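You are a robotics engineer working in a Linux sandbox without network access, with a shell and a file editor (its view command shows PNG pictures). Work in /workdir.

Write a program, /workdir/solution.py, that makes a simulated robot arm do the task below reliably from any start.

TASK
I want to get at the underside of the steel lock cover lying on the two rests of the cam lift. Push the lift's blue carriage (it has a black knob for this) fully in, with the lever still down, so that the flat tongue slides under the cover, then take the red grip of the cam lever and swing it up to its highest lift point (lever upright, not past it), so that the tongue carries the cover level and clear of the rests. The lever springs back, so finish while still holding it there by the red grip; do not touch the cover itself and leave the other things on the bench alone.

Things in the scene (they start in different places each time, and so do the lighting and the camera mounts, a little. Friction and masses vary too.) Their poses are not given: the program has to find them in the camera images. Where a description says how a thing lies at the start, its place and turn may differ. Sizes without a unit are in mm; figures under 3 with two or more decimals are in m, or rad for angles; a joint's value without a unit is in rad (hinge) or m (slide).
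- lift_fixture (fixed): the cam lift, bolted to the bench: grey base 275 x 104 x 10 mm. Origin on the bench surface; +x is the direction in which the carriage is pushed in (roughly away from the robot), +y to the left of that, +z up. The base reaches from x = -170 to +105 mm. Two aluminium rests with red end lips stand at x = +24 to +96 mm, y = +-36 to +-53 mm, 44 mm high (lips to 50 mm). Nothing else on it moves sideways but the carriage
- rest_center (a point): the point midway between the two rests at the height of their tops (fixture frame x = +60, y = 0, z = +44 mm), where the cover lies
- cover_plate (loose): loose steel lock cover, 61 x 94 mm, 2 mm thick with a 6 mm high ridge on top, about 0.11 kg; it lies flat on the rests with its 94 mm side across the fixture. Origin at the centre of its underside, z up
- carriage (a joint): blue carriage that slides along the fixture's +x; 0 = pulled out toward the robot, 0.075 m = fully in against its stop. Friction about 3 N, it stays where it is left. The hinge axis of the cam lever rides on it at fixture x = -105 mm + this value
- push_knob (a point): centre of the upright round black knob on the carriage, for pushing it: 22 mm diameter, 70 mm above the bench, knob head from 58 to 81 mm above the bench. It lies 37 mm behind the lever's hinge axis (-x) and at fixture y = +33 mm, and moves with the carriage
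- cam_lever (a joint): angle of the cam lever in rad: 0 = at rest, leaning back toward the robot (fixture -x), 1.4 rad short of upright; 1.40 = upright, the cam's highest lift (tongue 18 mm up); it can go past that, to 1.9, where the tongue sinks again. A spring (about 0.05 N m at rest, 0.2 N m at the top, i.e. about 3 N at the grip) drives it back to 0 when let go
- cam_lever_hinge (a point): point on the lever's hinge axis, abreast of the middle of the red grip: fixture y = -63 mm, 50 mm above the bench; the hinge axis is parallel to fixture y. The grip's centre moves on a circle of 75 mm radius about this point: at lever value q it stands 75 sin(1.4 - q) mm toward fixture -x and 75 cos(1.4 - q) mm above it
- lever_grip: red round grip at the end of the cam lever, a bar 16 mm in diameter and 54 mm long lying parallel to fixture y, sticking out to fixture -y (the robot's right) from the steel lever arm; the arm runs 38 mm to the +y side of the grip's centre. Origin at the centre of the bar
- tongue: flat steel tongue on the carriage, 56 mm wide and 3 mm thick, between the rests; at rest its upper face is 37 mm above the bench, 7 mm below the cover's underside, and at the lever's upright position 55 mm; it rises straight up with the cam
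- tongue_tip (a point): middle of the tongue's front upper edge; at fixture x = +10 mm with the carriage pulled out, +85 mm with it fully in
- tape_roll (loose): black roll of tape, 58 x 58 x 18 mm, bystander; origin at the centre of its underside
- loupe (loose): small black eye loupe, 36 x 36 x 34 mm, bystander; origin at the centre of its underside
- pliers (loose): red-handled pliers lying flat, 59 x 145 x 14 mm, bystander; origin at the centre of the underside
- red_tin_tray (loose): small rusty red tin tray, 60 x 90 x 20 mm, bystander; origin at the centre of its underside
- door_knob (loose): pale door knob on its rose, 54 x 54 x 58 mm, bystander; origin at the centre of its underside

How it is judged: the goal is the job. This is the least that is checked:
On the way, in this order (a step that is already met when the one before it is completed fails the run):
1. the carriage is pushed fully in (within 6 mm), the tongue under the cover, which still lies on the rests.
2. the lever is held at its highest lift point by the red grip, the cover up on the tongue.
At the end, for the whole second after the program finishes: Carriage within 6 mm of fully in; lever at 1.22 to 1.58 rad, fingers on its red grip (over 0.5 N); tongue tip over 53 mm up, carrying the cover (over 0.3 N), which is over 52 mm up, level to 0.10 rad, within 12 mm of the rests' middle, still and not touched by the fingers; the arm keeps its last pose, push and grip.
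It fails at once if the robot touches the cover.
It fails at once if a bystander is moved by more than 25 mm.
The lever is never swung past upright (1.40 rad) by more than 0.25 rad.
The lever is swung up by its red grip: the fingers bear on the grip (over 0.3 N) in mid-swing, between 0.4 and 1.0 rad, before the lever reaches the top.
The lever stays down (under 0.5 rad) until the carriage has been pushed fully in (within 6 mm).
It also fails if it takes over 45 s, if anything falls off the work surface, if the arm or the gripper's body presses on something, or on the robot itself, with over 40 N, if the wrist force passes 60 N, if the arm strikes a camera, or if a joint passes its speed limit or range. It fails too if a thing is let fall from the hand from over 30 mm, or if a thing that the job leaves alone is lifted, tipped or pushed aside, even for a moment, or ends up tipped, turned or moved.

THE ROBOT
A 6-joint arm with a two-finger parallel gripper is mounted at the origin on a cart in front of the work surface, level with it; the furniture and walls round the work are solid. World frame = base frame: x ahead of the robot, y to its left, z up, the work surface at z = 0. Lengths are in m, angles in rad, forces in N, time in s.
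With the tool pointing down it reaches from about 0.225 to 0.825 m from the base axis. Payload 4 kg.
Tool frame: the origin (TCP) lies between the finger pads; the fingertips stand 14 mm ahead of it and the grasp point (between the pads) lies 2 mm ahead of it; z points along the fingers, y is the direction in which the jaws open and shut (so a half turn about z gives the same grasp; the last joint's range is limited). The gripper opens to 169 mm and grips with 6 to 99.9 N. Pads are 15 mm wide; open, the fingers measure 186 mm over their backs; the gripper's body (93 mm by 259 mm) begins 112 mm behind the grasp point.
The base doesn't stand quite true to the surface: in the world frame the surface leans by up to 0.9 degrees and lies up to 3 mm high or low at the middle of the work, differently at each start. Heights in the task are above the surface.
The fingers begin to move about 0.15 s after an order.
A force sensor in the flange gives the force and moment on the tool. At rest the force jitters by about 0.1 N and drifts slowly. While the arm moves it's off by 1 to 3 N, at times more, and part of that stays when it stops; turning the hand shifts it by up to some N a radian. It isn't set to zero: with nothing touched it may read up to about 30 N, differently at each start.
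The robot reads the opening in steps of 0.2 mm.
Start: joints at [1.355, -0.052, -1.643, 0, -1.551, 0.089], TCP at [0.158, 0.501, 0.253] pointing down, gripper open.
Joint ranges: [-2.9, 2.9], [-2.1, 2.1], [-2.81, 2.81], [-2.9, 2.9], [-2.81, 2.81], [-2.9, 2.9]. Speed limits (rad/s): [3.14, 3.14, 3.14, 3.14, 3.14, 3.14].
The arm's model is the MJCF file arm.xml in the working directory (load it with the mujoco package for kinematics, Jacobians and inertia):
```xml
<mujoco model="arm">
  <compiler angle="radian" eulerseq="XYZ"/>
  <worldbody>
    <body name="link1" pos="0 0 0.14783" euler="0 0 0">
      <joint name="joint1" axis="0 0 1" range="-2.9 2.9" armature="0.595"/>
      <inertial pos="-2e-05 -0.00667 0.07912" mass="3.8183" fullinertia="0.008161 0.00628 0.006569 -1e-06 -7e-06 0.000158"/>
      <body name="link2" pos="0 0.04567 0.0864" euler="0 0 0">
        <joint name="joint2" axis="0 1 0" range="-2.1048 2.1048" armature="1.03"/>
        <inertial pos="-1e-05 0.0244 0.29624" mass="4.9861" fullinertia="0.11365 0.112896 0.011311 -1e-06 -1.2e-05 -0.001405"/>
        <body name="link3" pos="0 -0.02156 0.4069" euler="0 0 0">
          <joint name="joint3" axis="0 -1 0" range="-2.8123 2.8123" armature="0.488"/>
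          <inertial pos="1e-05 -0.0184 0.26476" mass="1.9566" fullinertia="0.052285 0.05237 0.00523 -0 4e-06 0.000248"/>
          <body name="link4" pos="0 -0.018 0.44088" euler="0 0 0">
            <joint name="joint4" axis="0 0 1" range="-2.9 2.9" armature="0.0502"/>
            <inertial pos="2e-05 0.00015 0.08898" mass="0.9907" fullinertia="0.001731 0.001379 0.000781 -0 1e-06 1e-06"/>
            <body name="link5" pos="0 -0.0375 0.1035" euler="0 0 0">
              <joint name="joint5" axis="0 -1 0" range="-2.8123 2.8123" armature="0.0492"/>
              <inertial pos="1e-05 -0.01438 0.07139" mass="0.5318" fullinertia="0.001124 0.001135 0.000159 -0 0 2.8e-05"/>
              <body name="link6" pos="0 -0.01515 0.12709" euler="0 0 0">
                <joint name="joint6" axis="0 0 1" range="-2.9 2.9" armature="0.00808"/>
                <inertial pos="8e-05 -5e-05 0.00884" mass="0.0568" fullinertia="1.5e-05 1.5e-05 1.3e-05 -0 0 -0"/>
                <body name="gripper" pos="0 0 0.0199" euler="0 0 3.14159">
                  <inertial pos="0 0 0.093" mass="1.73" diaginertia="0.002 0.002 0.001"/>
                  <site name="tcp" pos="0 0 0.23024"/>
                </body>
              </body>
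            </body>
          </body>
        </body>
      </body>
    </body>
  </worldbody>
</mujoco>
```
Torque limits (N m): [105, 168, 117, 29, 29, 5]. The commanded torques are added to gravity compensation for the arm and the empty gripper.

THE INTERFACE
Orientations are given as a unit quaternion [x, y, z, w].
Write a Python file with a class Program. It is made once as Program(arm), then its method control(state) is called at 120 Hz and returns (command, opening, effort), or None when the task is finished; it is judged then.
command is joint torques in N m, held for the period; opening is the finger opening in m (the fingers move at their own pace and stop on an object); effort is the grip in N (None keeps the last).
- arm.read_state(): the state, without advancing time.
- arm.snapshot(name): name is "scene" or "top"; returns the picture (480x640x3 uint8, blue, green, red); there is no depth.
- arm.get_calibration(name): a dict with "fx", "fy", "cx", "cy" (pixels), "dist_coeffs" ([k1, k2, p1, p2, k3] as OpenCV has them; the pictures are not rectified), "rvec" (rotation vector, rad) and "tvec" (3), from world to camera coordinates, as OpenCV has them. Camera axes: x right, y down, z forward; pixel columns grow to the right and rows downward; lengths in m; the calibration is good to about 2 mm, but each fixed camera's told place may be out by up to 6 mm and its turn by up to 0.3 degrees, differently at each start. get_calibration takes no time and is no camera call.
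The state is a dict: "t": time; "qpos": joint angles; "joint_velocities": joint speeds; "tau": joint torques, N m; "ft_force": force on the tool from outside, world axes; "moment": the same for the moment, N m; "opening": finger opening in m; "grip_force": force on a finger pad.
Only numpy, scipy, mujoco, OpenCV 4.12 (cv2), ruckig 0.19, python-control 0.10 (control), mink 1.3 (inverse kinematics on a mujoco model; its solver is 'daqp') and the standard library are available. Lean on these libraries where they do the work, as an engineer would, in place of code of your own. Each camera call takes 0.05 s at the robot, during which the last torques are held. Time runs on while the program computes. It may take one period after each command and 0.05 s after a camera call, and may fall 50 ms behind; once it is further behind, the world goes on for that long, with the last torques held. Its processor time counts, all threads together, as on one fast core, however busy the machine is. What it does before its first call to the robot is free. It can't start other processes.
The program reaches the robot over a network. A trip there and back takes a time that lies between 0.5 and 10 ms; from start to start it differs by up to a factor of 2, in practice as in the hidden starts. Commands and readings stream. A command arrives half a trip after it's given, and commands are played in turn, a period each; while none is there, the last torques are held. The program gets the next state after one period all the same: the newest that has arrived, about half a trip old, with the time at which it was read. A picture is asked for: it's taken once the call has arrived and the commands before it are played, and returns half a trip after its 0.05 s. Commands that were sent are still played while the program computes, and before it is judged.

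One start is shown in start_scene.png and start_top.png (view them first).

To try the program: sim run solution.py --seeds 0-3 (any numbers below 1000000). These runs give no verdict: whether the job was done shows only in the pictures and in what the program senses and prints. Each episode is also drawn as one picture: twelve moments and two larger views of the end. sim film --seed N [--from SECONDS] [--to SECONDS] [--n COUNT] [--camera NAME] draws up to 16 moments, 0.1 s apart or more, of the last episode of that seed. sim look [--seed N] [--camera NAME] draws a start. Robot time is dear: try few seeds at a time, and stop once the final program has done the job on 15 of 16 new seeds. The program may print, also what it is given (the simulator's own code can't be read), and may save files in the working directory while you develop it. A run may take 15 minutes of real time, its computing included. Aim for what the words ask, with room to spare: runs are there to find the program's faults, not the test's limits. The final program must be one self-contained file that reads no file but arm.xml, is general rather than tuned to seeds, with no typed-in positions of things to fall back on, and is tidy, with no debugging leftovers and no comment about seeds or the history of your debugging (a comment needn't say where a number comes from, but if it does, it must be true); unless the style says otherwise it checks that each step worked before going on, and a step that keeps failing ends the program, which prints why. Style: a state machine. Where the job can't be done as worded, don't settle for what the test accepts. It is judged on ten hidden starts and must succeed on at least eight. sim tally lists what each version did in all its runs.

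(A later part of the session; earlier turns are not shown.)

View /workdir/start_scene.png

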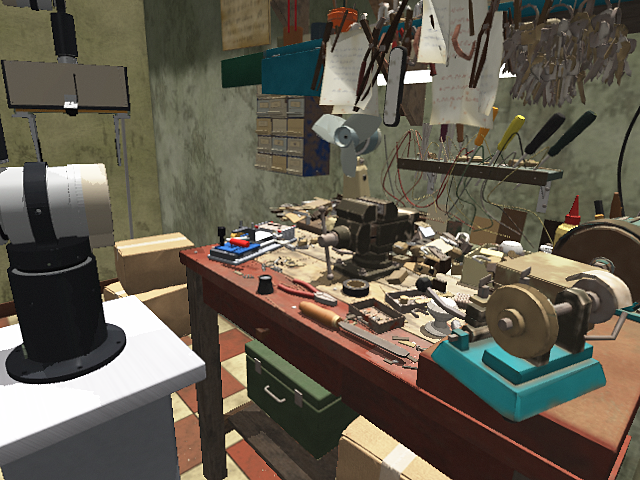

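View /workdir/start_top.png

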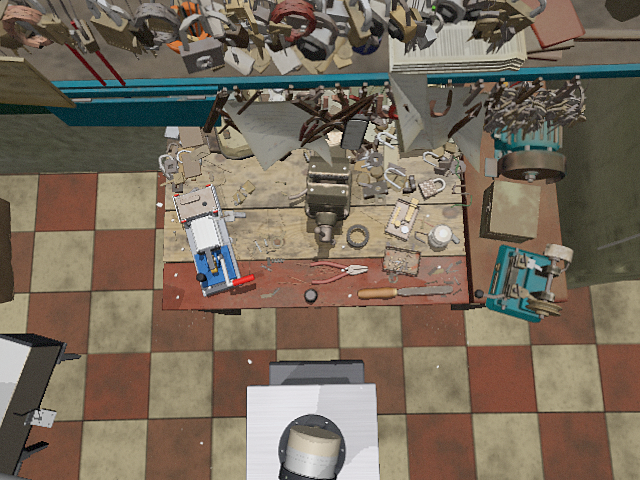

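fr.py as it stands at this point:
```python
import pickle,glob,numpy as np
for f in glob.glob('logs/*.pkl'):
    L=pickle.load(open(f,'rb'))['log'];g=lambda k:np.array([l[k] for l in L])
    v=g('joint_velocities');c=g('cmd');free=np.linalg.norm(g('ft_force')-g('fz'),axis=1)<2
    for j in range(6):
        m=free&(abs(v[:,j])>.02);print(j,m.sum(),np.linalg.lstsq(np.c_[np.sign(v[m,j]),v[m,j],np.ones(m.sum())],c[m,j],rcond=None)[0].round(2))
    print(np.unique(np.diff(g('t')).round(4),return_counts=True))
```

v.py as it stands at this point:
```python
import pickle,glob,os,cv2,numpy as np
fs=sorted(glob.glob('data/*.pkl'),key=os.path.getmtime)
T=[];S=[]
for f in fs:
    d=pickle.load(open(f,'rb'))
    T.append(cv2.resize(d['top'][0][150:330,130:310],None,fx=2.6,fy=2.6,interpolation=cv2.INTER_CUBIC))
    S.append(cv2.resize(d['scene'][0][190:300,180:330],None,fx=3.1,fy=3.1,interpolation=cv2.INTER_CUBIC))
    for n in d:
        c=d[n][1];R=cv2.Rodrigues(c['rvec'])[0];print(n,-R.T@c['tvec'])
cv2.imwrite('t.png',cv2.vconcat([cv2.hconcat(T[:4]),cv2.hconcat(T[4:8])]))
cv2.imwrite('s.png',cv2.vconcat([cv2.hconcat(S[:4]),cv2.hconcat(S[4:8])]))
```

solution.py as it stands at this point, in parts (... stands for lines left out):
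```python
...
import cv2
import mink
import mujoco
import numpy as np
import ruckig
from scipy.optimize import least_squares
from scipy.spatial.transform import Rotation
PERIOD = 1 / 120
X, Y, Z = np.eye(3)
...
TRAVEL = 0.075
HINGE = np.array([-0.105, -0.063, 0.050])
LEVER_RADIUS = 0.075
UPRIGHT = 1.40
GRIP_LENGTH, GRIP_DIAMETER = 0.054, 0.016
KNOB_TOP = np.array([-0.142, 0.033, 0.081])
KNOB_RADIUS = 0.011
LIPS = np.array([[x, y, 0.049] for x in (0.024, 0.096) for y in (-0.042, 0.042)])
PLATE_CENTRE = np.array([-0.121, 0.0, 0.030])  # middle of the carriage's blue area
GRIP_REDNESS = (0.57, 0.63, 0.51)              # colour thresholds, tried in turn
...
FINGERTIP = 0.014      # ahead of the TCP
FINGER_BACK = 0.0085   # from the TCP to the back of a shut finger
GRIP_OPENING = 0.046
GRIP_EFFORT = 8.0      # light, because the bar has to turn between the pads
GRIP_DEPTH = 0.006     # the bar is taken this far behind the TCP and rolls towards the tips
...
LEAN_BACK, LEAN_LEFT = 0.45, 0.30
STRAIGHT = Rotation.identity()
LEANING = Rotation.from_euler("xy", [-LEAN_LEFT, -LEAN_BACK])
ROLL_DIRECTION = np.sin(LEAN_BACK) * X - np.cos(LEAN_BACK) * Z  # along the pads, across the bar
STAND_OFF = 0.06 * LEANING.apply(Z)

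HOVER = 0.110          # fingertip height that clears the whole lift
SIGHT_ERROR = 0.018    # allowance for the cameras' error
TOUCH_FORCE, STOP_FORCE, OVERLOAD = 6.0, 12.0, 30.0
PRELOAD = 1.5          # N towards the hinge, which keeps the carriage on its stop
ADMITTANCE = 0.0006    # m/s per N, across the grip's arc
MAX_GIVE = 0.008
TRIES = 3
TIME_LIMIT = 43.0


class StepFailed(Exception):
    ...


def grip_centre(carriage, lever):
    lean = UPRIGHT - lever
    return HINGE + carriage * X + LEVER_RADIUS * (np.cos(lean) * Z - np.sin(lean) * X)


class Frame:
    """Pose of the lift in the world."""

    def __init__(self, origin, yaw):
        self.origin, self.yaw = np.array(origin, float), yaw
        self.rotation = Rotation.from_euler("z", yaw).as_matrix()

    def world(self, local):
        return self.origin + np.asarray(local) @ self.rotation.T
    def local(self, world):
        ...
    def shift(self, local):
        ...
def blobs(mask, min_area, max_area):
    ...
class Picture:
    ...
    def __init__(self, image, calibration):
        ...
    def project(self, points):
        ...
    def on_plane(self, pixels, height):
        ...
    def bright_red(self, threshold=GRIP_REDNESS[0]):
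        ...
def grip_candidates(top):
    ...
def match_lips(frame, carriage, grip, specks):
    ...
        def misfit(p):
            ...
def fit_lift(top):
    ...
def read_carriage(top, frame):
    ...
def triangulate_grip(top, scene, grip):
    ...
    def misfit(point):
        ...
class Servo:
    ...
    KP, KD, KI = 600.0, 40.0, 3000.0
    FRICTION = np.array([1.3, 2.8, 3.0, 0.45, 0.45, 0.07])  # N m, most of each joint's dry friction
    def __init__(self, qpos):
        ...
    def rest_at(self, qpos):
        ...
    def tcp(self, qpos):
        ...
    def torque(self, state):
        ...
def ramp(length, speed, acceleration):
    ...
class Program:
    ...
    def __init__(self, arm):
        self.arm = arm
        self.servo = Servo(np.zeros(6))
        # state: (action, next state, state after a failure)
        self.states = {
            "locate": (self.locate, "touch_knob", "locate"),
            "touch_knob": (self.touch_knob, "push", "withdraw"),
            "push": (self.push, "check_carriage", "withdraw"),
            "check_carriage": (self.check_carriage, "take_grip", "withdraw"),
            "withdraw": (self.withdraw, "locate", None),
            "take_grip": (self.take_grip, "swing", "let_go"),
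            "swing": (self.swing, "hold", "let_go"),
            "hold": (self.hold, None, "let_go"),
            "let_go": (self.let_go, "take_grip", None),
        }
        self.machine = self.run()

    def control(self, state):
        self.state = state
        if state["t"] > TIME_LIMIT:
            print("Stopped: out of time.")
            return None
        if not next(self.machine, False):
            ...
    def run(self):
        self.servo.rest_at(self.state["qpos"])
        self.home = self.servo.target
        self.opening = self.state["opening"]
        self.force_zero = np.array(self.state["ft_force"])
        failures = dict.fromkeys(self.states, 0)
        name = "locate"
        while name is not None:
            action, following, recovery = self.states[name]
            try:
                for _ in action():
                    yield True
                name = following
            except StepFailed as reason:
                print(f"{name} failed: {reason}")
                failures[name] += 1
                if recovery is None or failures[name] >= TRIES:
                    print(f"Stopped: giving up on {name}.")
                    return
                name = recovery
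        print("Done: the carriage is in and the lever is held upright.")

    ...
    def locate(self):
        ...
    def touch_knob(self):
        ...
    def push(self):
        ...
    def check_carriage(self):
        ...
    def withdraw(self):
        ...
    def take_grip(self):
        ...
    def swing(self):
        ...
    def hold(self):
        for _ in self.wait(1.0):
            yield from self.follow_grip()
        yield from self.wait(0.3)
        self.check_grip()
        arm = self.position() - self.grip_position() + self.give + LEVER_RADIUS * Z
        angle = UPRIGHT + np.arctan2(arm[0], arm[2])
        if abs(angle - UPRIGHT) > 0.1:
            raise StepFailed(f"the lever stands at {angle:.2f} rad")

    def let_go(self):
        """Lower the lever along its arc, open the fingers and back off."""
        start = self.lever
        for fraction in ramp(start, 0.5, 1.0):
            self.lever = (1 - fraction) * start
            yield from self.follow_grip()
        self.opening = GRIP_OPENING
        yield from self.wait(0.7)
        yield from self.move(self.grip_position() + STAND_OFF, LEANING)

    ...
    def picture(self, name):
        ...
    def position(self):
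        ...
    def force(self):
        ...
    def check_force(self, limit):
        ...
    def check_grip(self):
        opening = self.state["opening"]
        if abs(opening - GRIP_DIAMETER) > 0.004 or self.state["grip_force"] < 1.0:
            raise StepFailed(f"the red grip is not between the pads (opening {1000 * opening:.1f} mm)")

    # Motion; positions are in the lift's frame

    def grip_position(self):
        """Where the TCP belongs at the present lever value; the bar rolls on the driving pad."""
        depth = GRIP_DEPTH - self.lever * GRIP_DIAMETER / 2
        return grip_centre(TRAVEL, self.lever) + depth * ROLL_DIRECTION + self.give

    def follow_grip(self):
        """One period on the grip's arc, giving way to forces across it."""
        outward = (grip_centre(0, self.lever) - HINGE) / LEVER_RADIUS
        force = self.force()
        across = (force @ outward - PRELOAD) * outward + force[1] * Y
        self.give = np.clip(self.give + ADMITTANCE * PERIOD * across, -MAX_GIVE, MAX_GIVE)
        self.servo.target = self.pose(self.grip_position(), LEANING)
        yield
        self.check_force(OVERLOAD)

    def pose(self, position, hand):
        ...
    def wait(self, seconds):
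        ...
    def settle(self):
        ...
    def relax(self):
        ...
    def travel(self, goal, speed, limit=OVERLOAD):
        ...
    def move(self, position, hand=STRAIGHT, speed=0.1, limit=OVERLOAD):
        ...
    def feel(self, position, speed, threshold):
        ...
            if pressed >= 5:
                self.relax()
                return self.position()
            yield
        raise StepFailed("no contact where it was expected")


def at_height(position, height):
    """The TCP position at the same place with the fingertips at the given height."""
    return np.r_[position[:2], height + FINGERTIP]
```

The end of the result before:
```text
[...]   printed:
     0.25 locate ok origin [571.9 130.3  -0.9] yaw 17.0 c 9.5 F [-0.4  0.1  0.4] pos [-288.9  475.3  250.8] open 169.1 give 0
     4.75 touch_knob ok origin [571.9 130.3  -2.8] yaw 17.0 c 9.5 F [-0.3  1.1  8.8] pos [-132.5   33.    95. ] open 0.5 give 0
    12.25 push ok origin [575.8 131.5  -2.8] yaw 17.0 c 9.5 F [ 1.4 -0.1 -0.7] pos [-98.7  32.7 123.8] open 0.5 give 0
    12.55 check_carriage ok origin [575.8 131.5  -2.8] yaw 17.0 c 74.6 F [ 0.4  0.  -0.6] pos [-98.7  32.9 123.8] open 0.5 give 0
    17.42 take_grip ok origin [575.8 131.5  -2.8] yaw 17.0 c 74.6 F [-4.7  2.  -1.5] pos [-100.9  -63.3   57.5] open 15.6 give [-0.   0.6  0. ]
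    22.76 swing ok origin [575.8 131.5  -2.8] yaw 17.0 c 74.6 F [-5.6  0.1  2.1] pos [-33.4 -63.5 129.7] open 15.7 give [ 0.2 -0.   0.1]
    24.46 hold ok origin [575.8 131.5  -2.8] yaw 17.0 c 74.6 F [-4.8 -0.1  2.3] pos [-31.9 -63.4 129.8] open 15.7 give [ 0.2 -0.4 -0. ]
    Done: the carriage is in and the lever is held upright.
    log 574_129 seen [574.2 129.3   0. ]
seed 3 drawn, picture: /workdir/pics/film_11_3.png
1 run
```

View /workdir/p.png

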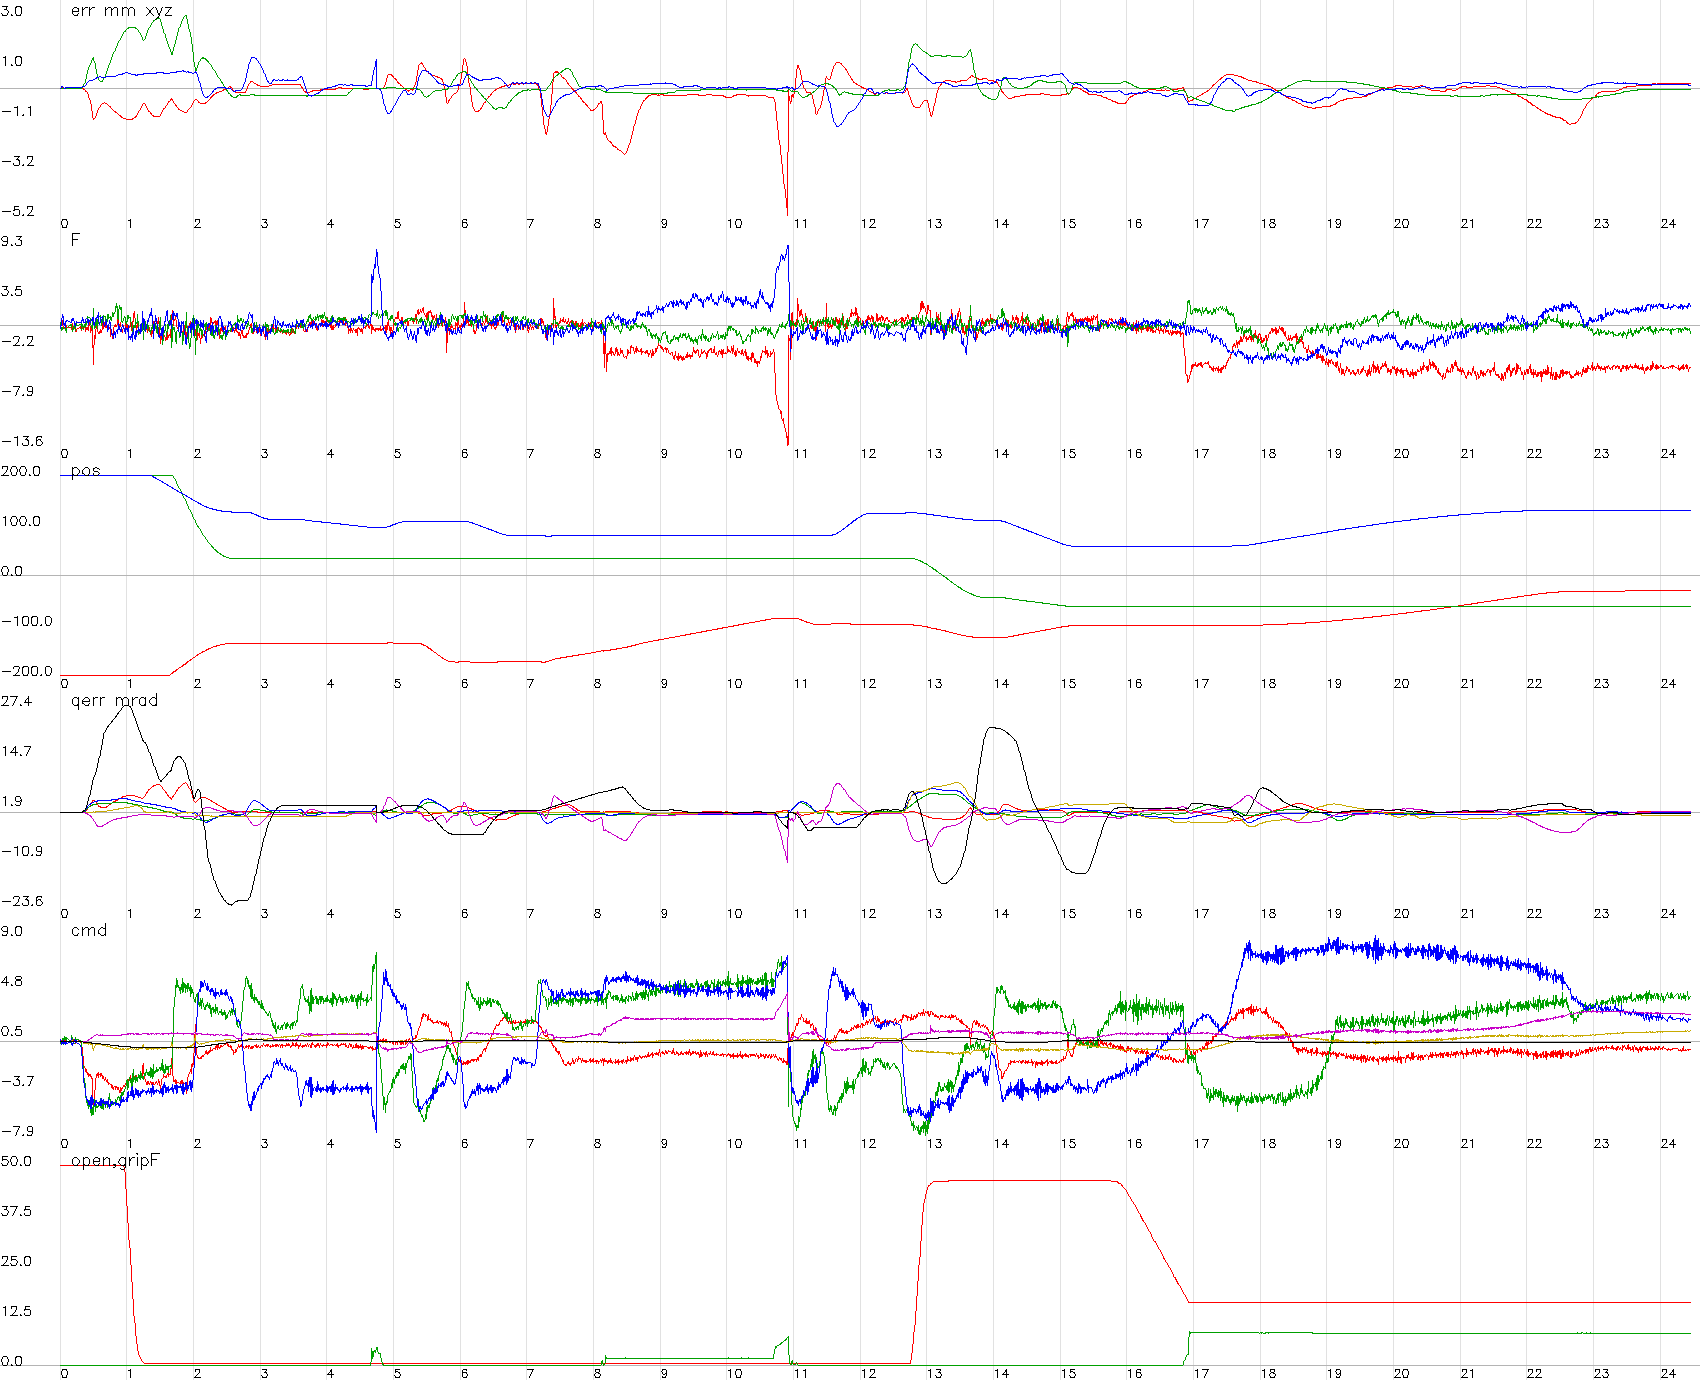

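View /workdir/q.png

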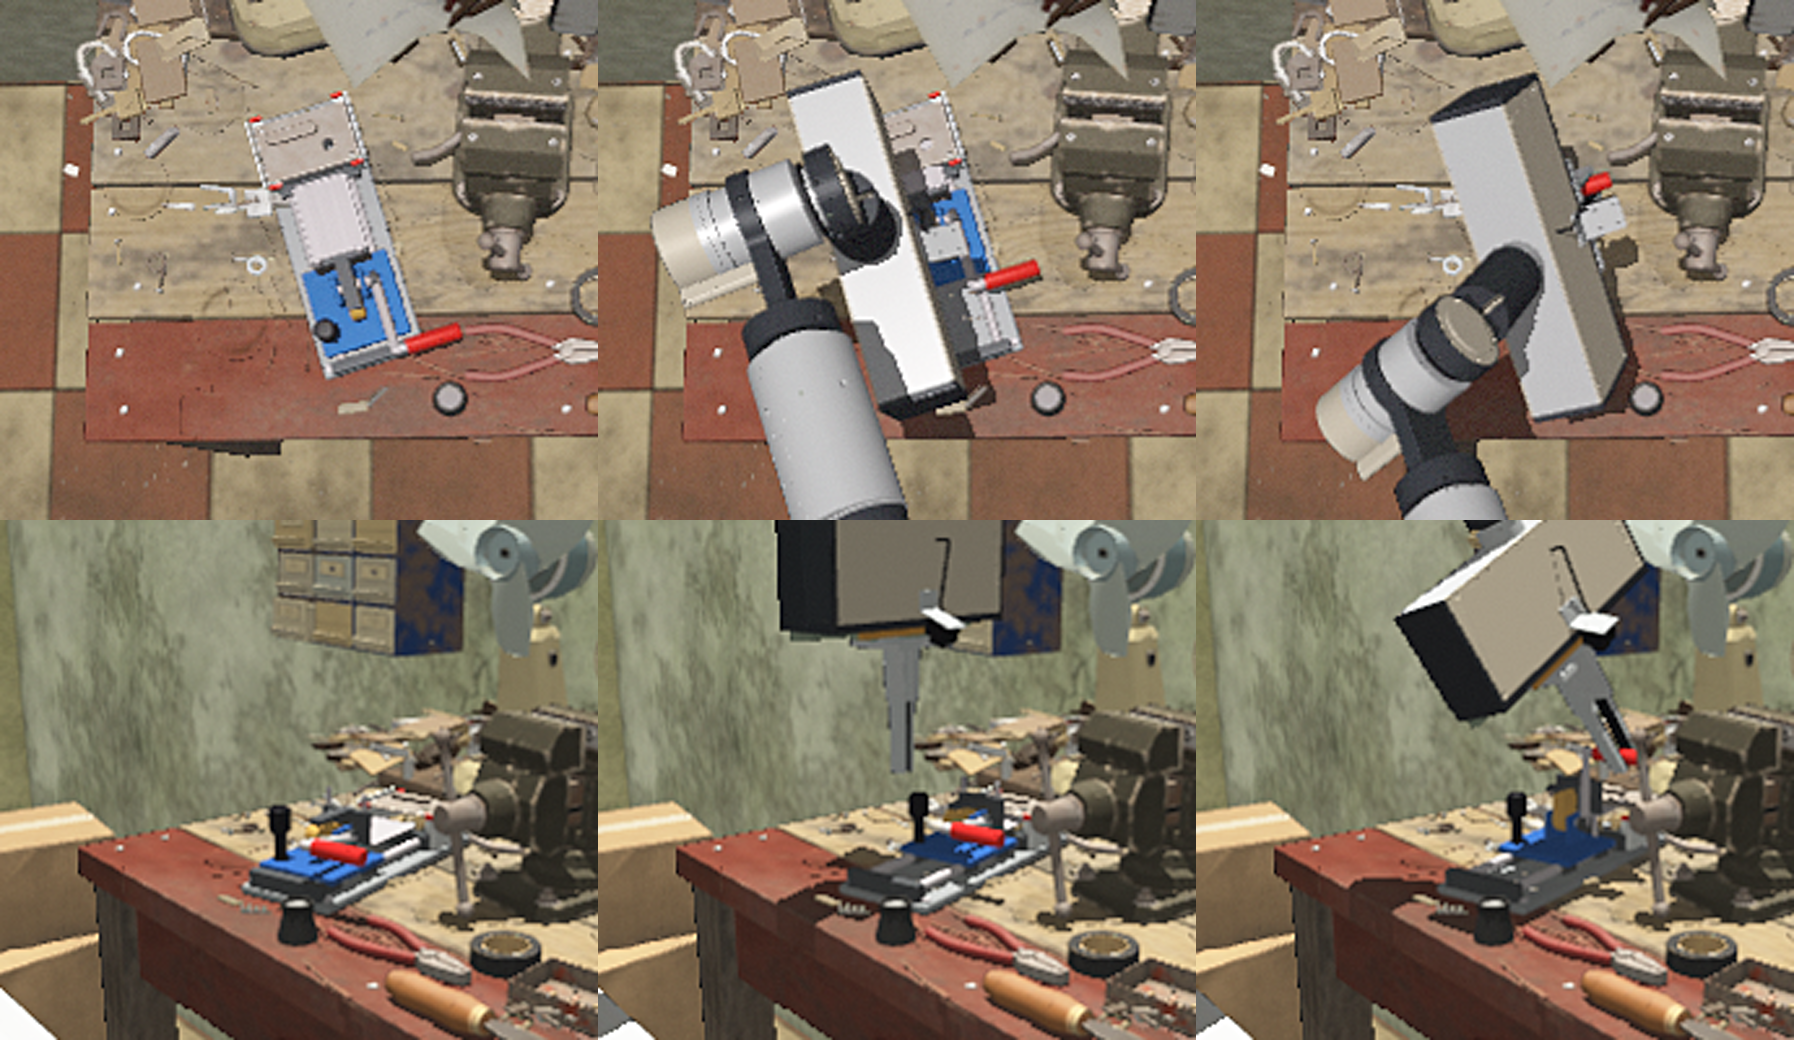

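```bash
cd /workdir; python - <<'E'
s=open('solution.py').read()
a='''        for fraction in ramp(start, 0.5, 1.0):
            self.lever = (1 - fraction) * start
            yield from self.follow_grip()
'''
b='''        if start > 0:
            for fraction in ramp(start, 0.5, 1.0):
                self.lever = (1 - fraction) * start
                yield from self.follow_grip()
'''
assert a in s
open('solution.py','w').write(s.replace(a,b))
E
python mkdev.py; sim run dev.py --seeds 4-7 | grep -v -e locate -e take_grip -e swing
cat > ev.py <<'E'
import pickle,glob,os,sys
from solution import *
np.set_printoptions(precision=1,suppress=True)
fs=sorted(glob.glob('logs/*.pkl'),key=os.path.getmtime)[-int(sys.argv[1]):];rows=[]
for f in fs:
    d=pickle.load(open(f,'rb'));im=[p[2] for p in d['pics']];P=[Picture(i,c) for _,n,i,c in d['pics']];F=Frame(d['origin'],d['yaw']);seen,c=fit_lift(P[0])
    red=np.vstack(blobs(P[-2].redness>.57,8,300));w=seen.local(P[-2].on_plane(red,.125+F.origin[2]*0));w=w[(abs(w[:,0]+.03)<.025)&(abs(w[:,1]+.065)<.035)]
    ang=1.4+np.arcsin((w[:,0].mean()+.03)/.075) if len(w) else np.nan
    L=[l for l in d['log'] if l['cur'] in('swing','hold')];Fo=np.array([l['ft_force']-l['fz'] for l in L])@F.rotation
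    print(f,'lever by top cam %.2f (%d px)'%(ang,len(w)),'Fx range',Fo[:,0].min().round(1),Fo[:,0].max().round(1),'|F|',np.linalg.norm(Fo,axis=1).max().round(1),'open',min(l['opening'] for l in L),'shift',F.local(seen.origin)*1000)
    u,v=P[1].project(F.world([0,0,.06]))[0].astype(int)
    rows.append(cv2.hconcat([cv2.resize(im[k][v-30:v+22,u-45:u+45],None,fx=7,fy=7,interpolation=cv2.INTER_CUBIC) for k in (1,3,-1)]))
cv2.imwrite('z.png',cv2.vconcat(rows))
E
python ev.py 4
```

View /workdir/z.png

```text
seed 4: ran (25.37 s, 0.05 s of it while the program computed)
  peaks (forces smoothed over 0.04 s; joint_speed as a share of its limit): {'wrist_N': 11.63, 'joint_speed': 0.28}
  printed:
     4.40 touch_knob ok origin [590.8 172.1   2.7] yaw 2.2 c 13.7 F [-1.5 -0.3  7.8] pos [-128.2   32.8   95. ] open 0.5 give 0
    11.81 push ok origin [597.2 172.4   2.7] yaw 2.2 c 13.7 F [ 1.5  1.  -0.1] pos [-98.7  32.8 123.8] open 0.5 give 0
    12.11 check_carriage ok origin [597.2 172.4   2.7] yaw 2.2 c 76.7 F [ 0.9  0.8 -0.6] pos [-98.7  32.8 123.8] open 0.5 give 0
    24.02 hold ok origin [597.2 172.4   2.7] yaw 2.2 c 76.7 F [-3.7 -2.3  2.5] pos [-29.9 -62.4 128.2] open 15.7 give [ 1.7  0.2 -1.5]
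    Done: the carriage is in and the lever is held upright.
    log 590_171 seen [590.3 171.4   0. ]
seed 5: ran (25.39 s, 0.05 s of it while the program computed)
  peaks (forces smoothed over 0.04 s; joint_speed as a share of its limit): {'wrist_N': 13.15, 'joint_speed': 0.31}
  printed:
     4.07 touch_knob ok origin [585.7 278.9   3.3] yaw 8.1 c 1.3 F [-0.9 -0.1  8.3] pos [-140.6   32.8   95. ] open 0.5 give 0
    11.83 push ok origin [586.4 279.    3.3] yaw 8.1 c 1.3 F [-1.1  0.2 -0.3] pos [-98.6  32.9 123.8] open 0.5 give 0
    12.13 check_carriage ok origin [586.4 279.    3.3] yaw 8.1 c 75.5 F [-0.8 -0.4 -0.4] pos [-98.6  32.8 123.8] open 0.5 give 0
    24.04 hold ok origin [586.4 279.    3.3] yaw 8.1 c 75.5 F [-4.1 -1.1  0. ] pos [-30.8 -63.9 128.3] open 15.7 give [ 1.2 -0.7 -1.1]
    Done: the carriage is in and the lever is held upright.
    log 585_279 seen [585.2 278.9   0. ]
seed 6: ran (25.16 s, 0.05 s of it while the program computed)
  peaks (forces smoothed over 0.04 s; joint_speed as a share of its limit): {'wrist_N': 12.18, 'joint_speed': 0.32}
  printed:
     4.28 touch_knob ok origin [564.2 209.1   3.9] yaw 11.0 c 10.3 F [-1.3  0.5  7.8] pos [-131.7   32.8   95. ] open 0.5 give 0
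    11.60 push ok origin [564.9 209.3   3.9] yaw 11.0 c 10.3 F [ 0.2 -0.1 -0.3] pos [-98.7  32.9 123.8] open 0.5 give 0
    11.90 check_carriage ok origin [564.9 209.3   3.9] yaw 11.0 c 75.8 F [ 0.1 -0.1 -0.1] pos [-98.7  32.9 123.8] open 0.5 give 0
    23.81 hold ok origin [564.9 209.3   3.9] yaw 11.0 c 75.8 F [-4.1 -4.2  2.8] pos [-29.7 -63.5 127.2] open 15.7 give [ 2.  -0.5 -2.6]
    Done: the carriage is in and the lever is held upright.
    log 564_207 seen [564.  207.4   0. ]
seed 7: ran (24.82 s, 0.05 s of it while the program computed)
  peaks (forces smoothed over 0.04 s; joint_speed as a share of its limit): {'wrist_N': 14.34, 'joint_speed': 0.31}
  printed:
     4.02 touch_knob ok origin [555.2 243.4   4.2] yaw 7.0 c 9.7 F [-0.6  0.5  8.8] pos [-132.3   33.    95. ] open 0.5 give 0
    11.27 push ok origin [554.1 243.2   4.2] yaw 7.0 c 9.7 F [ 0.6 -0.3 -0.3] pos [-98.6  32.7 123.9] open 0.5 give 0
    11.57 check_carriage ok origin [554.1 243.2   4.2] yaw 7.0 c 73.5 F [ 0.8 -0.9 -0.7] pos [-98.6  32.7 123.9] open 0.5 give 0
    23.48 hold ok origin [554.1 243.2   4.2] yaw 7.0 c 73.5 F [-3.2 -3.9  2.4] pos [-31.4 -64.7 128.7] open 15.7 give [ 0.4 -1.6 -1. ]
    Done: the carriage is in and the lever is held upright.
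    log 556_243 seen [555.8 242.8   0. ]
seed 4 drawn, picture: /workdir/pics/film_15_4.png
seed 5 drawn, picture: /workdir/pics/film_15_5.png
seed 6 drawn, picture: /workdir/pics/film_15_6.png
seed 7 drawn, picture: /workdir/pics/film_15_7.png
4 run
logs/556_243.pkl lever by top cam 1.40 (85 px) Fx range -6.6 -0.2 |F| 7.0 open 0.01558 shift [ 1.6 -0.6 -4.2]
logs/564_207.pkl lever by top cam 1.44 (61 px) Fx range -5.8 -0.0 |F| 6.8 open 0.01558 shift [-1.1 -1.6 -3.9]
logs/585_279.pkl lever by top cam 1.40 (94 px) Fx range -5.6 0.1 |F| 6.5 open 0.015744 shift [-1.2  0.1 -3.3]
logs/590_171.pkl lever by top cam 1.43 (78 px) Fx range -6.1 1.8 |F| 6.7 open 0.01558 shift [-6.9 -0.7 -2.7]
```

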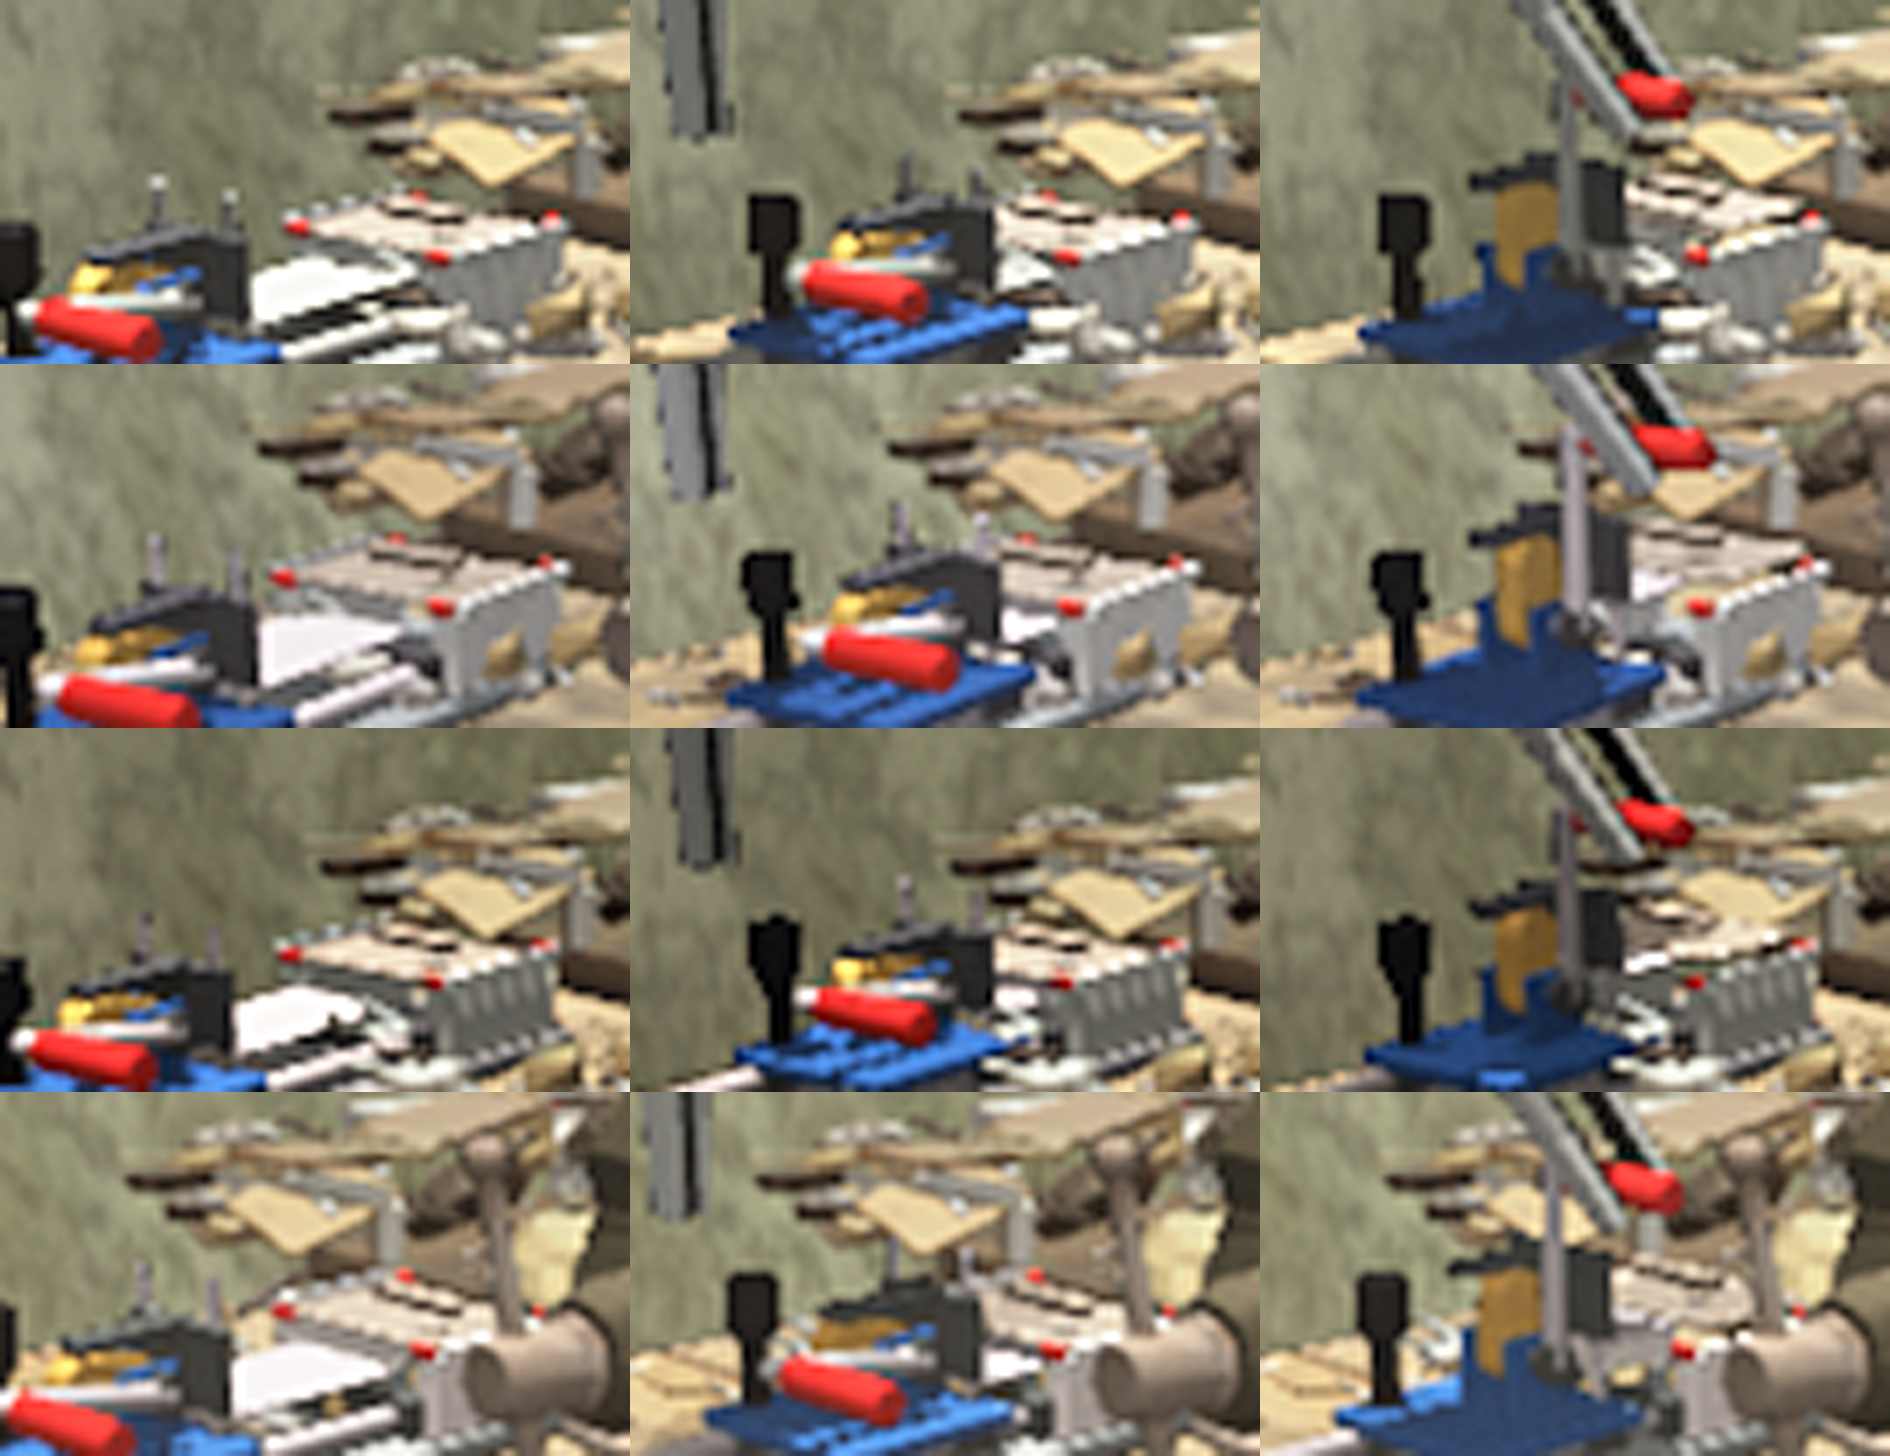

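```bash
cd /workdir; python - <<'E'
s=open('solution.py').read()
def rep(a,b,n=1):
    global s
    assert s.count(a)==n,(a,s.count(a))
    s=s.replace(a,b)
rep('PRELOAD = 1.5 ','PRELOAD = 2.5 ')
rep('''        across = (force @ outward - PRELOAD) * outward + force[1] * Y
''','''        preload = PRELOAD if self.state["grip_force"] > 1.0 else 0.0
        across = (force @ outward - preload) * outward + force[1] * Y
''')
rep('''        arm = self.position() - self.grip_position() + self.give + LEVER_RADIUS * Z
        angle = UPRIGHT + np.arctan2(arm[0], arm[2])
        if abs(angle - UPRIGHT) > 0.1:
            raise StepFailed(f"the lever stands at {angle:.2f} rad")
''','''        spoke = self.position() - self.tcp_offset() - HINGE - TRAVEL * X
        angle = UPRIGHT + np.arctan2(spoke[0], spoke[2])
        if abs(angle - UPRIGHT) > 0.1:
            raise StepFailed(f"the lever stands at {angle:.2f} rad")
        print(f"Done: carriage seen at {1000 * self.carriage:.0f} mm, lever held at {angle:.2f} rad "
              f"with {self.state['grip_force']:.0f} N on the pads.")
''')
rep('''        print("Done: the carriage is in and the lever is held upright.")
''','')
rep('''    def grip_position(self):
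        """Where the TCP belongs at the present lever value; the bar rolls on the driving pad."""
        depth = GRIP_DEPTH - self.lever * GRIP_DIAMETER / 2
        return grip_centre(TRAVEL, self.lever) + depth * ROLL_DIRECTION + self.give
''','''    def tcp_offset(self):
        """From the bar's centre to the TCP; the bar rolls on the driving pad as the lever turns."""
        return (GRIP_DEPTH - self.lever * GRIP_DIAMETER / 2) * ROLL_DIRECTION

    def grip_position(self):
        return grip_centre(TRAVEL, self.lever) + self.tcp_offset() + self.give
''')
h='''def at_height(position, height):
    """The TCP position at the same place with the fingertips at the given height."""
    return np.r_[position[:2], height + FINGERTIP]
'''
rep('\n\n'+h,'')
rep('class Frame:',h+'\n\nclass Frame:')
rep('''        self.machine = self.run()
''','''        self.machine = self.run()
        self.state = None        # the newest robot state
        self.lift = None         # the lift's pose, refined by touch
        self.seen_lift = None    # the lift's pose as the top camera has it
        self.carriage = 0.0      # carriage value when last seen
        self.lever = 0.0         # commanded lever value
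        self.give = np.zeros(3)  # how far the hand has yielded from the grip's arc
''')
open('solution.py','w').write(s)
E
python mkdev.py
cat > t4.py <<'E'
import pickle,glob
from solution import *
rng=np.random.default_rng(0);bad=0;n=0;worst=np.zeros(3)
for f in glob.glob('logs/*.pkl')+glob.glob('data/*.pkl'):
    d=pickle.load(open(f,'rb'));im,c=d['top'] if 'top' in d else d['pics'][0][2:]
    F0,c0=fit_lift(Picture(im,c))
    for gain in (.55,.75,1.2,1.45):
      for tint in ([1,1,1],[.88,1,1.12],[1.12,1,.88]):
        ad=lambda im:np.clip(im*gain*np.array(tint)+rng.normal(0,3,im.shape),0,255).astype(np.uint8);n+=1
        try:
            F,cc=fit_lift(Picture(ad(im),c));worst=np.maximum(worst,[np.linalg.norm(F.origin-F0.origin)*1e3,np.degrees(abs(F.yaw-F0.yaw)),abs(cc-c0)*1e3])
            if 'pics' in d:
                r=read_carriage(Picture(ad(d['pics'][2][2]),c),F)
                if abs(r-.075)>.004:print(f,gain,tint,r)
        except StepFailed as e:bad+=1;print(f,gain,tint,e)
print(bad,n,worst)
E
python t4.py
cat dev.py > inj.py; cat >> inj.py <<'E'
_Q=Program
class Program(_Q):
    fired=False
    def check_carriage(s):
        yield from super().check_carriage()
        if not s.fired and s.lift.yaw<.3: s.fired=True; raise StepFailed('injected')
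    def check_grip(s):
        super().check_grip()
        if not s.fired and s.lever>.9: s.fired=True; raise StepFailed('injected')
E
sim run inj.py --seeds 0-1
```

```text
logs/585_279.pkl 0.55 [0.88, 1, 1.12] the cam lift was not found in the top picture
logs/585_279.pkl 0.75 [0.88, 1, 1.12] the cam lift was not found in the top picture
logs/585_279.pkl 1.45 [1, 1, 1] the cam lift was not found in the top picture
logs/585_279.pkl 1.45 [0.88, 1, 1.12] the cam lift was not found in the top picture
logs/585_279.pkl 1.45 [1.12, 1, 0.88] the cam lift was not found in the top picture
logs/556_248.pkl 0.55 [0.88, 1, 1.12] the cam lift was not found in the top picture
logs/564_207.pkl 0.55 [0.88, 1, 1.12] the cam lift was not found in the top picture
logs/590_171.pkl 0.55 [0.88, 1, 1.12] the cam lift was not found in the top picture
logs/590_171.pkl 0.75 [0.88, 1, 1.12] the cam lift was not found in the top picture
logs/590_171.pkl 1.2 [0.88, 1, 1.12] the cam lift was not found in the top picture
logs/590_171.pkl 1.45 [1, 1, 1] the cam lift was not found in the top picture
logs/590_171.pkl 1.45 [0.88, 1, 1.12] the cam lift was not found in the top picture
logs/590_171.pkl 1.45 [1.12, 1, 0.88] the cam lift was not found in the top picture
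logs/569_176.pkl 0.55 [0.88, 1, 1.12] the cam lift was not found in the top picture
logs/569_176.pkl 0.75 [0.88, 1, 1.12] the cam lift was not found in the top picture
data/126e32.pkl 0.55 [0.88, 1, 1.12] the cam lift was not found in the top picture
data/126e32.pkl 0.75 [0.88, 1, 1.12] the cam lift was not found in the top picture
data/126e32.pkl 1.45 [1, 1, 1] the cam lift was not found in the top picture
data/126e32.pkl 1.45 [0.88, 1, 1.12] the cam lift was not found in the top picture
data/126e32.pkl 1.45 [1.12, 1, 0.88] the cam lift was not found in the top picture
data/1c0a12.pkl 0.55 [0.88, 1, 1.12] the cam lift was not found in the top picture
data/1c0a12.pkl 0.75 [0.88, 1, 1.12] the cam lift was not found in the top picture
data/488b38.pkl 0.55 [0.88, 1, 1.12] the cam lift was not found in the top picture
data/488b38.pkl 0.75 [0.88, 1, 1.12] the cam lift was not found in the top picture
data/a07354.pkl 0.55 [0.88, 1, 1.12] the cam lift was not found in the top picture
data/a07354.pkl 0.75 [0.88, 1, 1.12] the cam lift was not found in the top picture
data/a07354.pkl 1.2 [0.88, 1, 1.12] the cam lift was not found in the top picture
data/a07354.pkl 1.45 [1, 1, 1] the cam lift was not found in the top picture
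data/a07354.pkl 1.45 [0.88, 1, 1.12] the cam lift was not found in the top picture
data/a07354.pkl 1.45 [1.12, 1, 0.88] the cam lift was not found in the top picture
data/6a74e8.pkl 0.55 [0.88, 1, 1.12] the cam lift was not found in the top picture
data/613f32.pkl 0.55 [0.88, 1, 1.12] the cam lift was not found in the top picture
data/613f32.pkl 0.75 [0.88, 1, 1.12] the cam lift was not found in the top picture
33 180 [1.48801602 0.49495368 1.13493698]
seed 0: ran (36.8 s, 0.14 s of it while the program computed)
  peaks (forces smoothed over 0.04 s; joint_speed as a share of its limit): {'wrist_N': 13.29, 'joint_speed': 0.28}
  printed:
     0.30 locate ok origin [580.3 255.4   2.3] yaw 0.7 c 6.2 F [-0.2 -0.2  0.3] pos [-420.7  250.9  247.6] open 169.1 give [0. 0. 0.]
     4.11 touch_knob ok origin [580.3 255.4   5.3] yaw 0.7 c 6.2 F [-1.3  1.2  8.1] pos [-135.8   32.9   95. ] open 0.5 give [0. 0. 0.]
    11.38 push ok origin [575.  255.3   5.3] yaw 0.7 c 6.2 F [-0.8 -0.9 -0.3] pos [-98.7  32.9 123.8] open 0.5 give [0. 0. 0.]
    check_carriage failed: injected
    14.32 withdraw ok origin [575.  255.3   5.3] yaw 0.7 c 74.3 F [ 1.1 -0.6  0.6] pos [-415.   250.7  244.5] open 0.5 give [0. 0. 0.]
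    14.57 locate ok origin [580.3 255.1   2. ] yaw 0.9 c 74.2 F [ 1.6 -1.1  0.9] pos [-420.4  252.   247.7] open 0.5 give [0. 0. 0.]
    18.54 touch_knob ok origin [580.3 255.1   5.3] yaw 0.9 c 74.2 F [0.4 1.  9.1] pos [-67.8  32.9  95. ] open 0.5 give [0. 0. 0.]
    23.19 push ok origin [575.1 255.    5.3] yaw 0.9 c 74.2 F [-0.9 -0.4 -0.1] pos [-98.9  33.1 123.8] open 0.5 give [0. 0. 0.]
    23.49 check_carriage ok origin [575.1 255.    5.3] yaw 0.9 c 74.3 F [-0.3  0.5 -0.2] pos [-98.6  32.9 123.8] open 0.5 give [0. 0. 0.]
    28.36 take_grip ok origin [575.1 255.    5.3] yaw 0.9 c 74.3 F [-2.1  0.9  0. ] pos [-102.2  -63.    56.6] open 15.7 give [-0.3  0.7  0.1]
    33.70 swing ok origin [575.1 255.    5.3] yaw 0.9 c 74.3 F [-4.2 -0.2  2.9] pos [-33.2 -64.  128.6] open 15.7 give [ 0.  -0.2 -1.2]
    Done: carriage seen at 74 mm, lever held at 1.40 rad with 8 N on the pads.
    35.41 hold ok origin [575.1 255.    5.3] yaw 0.9 c 74.3 F [-4.6 -1.4  3.1] pos [-32.  -64.  128.5] open 15.7 give [ 0. -1. -1.]
    log 580_254 seen [579.9 254.4   0. ]
seed 1: ran (36.67 s, 0.16 s of it while the program computed)
  peaks (forces smoothed over 0.04 s; joint_speed as a share of its limit): {'wrist_N': 12.31, 'joint_speed': 0.37}
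  printed:
     0.25 locate ok origin [ 5.735e+02  1.728e+02 -3.000e-01] yaw 27.1 c 9.6 F [-0.2  0.2  0.1] pos [-223.   482.3  250.1] open 169.1 give [0. 0. 0.]
     4.53 touch_knob ok origin [573.5 172.8   0.6] yaw 27.1 c 9.6 F [-1.3  0.4  8. ] pos [-132.4   32.7   95. ] open 0.5 give [0. 0. 0.]
    11.88 push ok origin [573.9 173.    0.6] yaw 27.1 c 9.6 F [-0.7 -0.5 -0.7] pos [-98.7  32.9 123.9] open 0.5 give [0. 0. 0.]
    12.18 check_carriage ok origin [573.9 173.    0.6] yaw 27.1 c 76.8 F [-1.1 -0.6 -0.6] pos [-98.7  32.9 123.9] open 0.5 give [0. 0. 0.]
    17.04 take_grip ok origin [573.9 173.    0.6] yaw 27.1 c 76.8 F [-3.3  1.2  0.5] pos [-101.8  -63.    56.9] open 15.7 give [-0.2  0.6  0. ]
    swing failed: injected
    24.52 let_go ok origin [573.9 173.    0.6] yaw 27.1 c 76.8 F [ 0.7  0.5 -1.4] pos [-127.1  -45.6  108.6] open 46.1 give [-0.7  0.1  0.2]
    28.16 take_grip ok origin [573.9 173.    0.6] yaw 27.1 c 76.8 F [-2.1  0.7  0.4] pos [-101.8  -63.3   57. ] open 15.7 give [-0.1  0.3  0. ]
    33.50 swing ok origin [573.9 173.    0.6] yaw 27.1 c 76.8 F [-5.3 -0.7  3.2] pos [-32.3 -63.4 128.3] open 15.7 give [ 0.8 -0.6 -1.2]
    Done: carriage seen at 77 mm, lever held at 1.41 rad with 8 N on the pads.
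    35.21 hold ok origin [573.9 173.    0.6] yaw 27.1 c 76.8 F [-5.4  1.3  0.1] pos [-31.5 -63.5 128.4] open 15.7 give [ 0.8 -1.  -0.9]
    log 569_176 seen [569.2 176.2   0. ]
seed 0 drawn, picture: /workdir/pics/film_17_0.png
seed 1 drawn, picture: /workdir/pics/film_17_1.png
2 run
```

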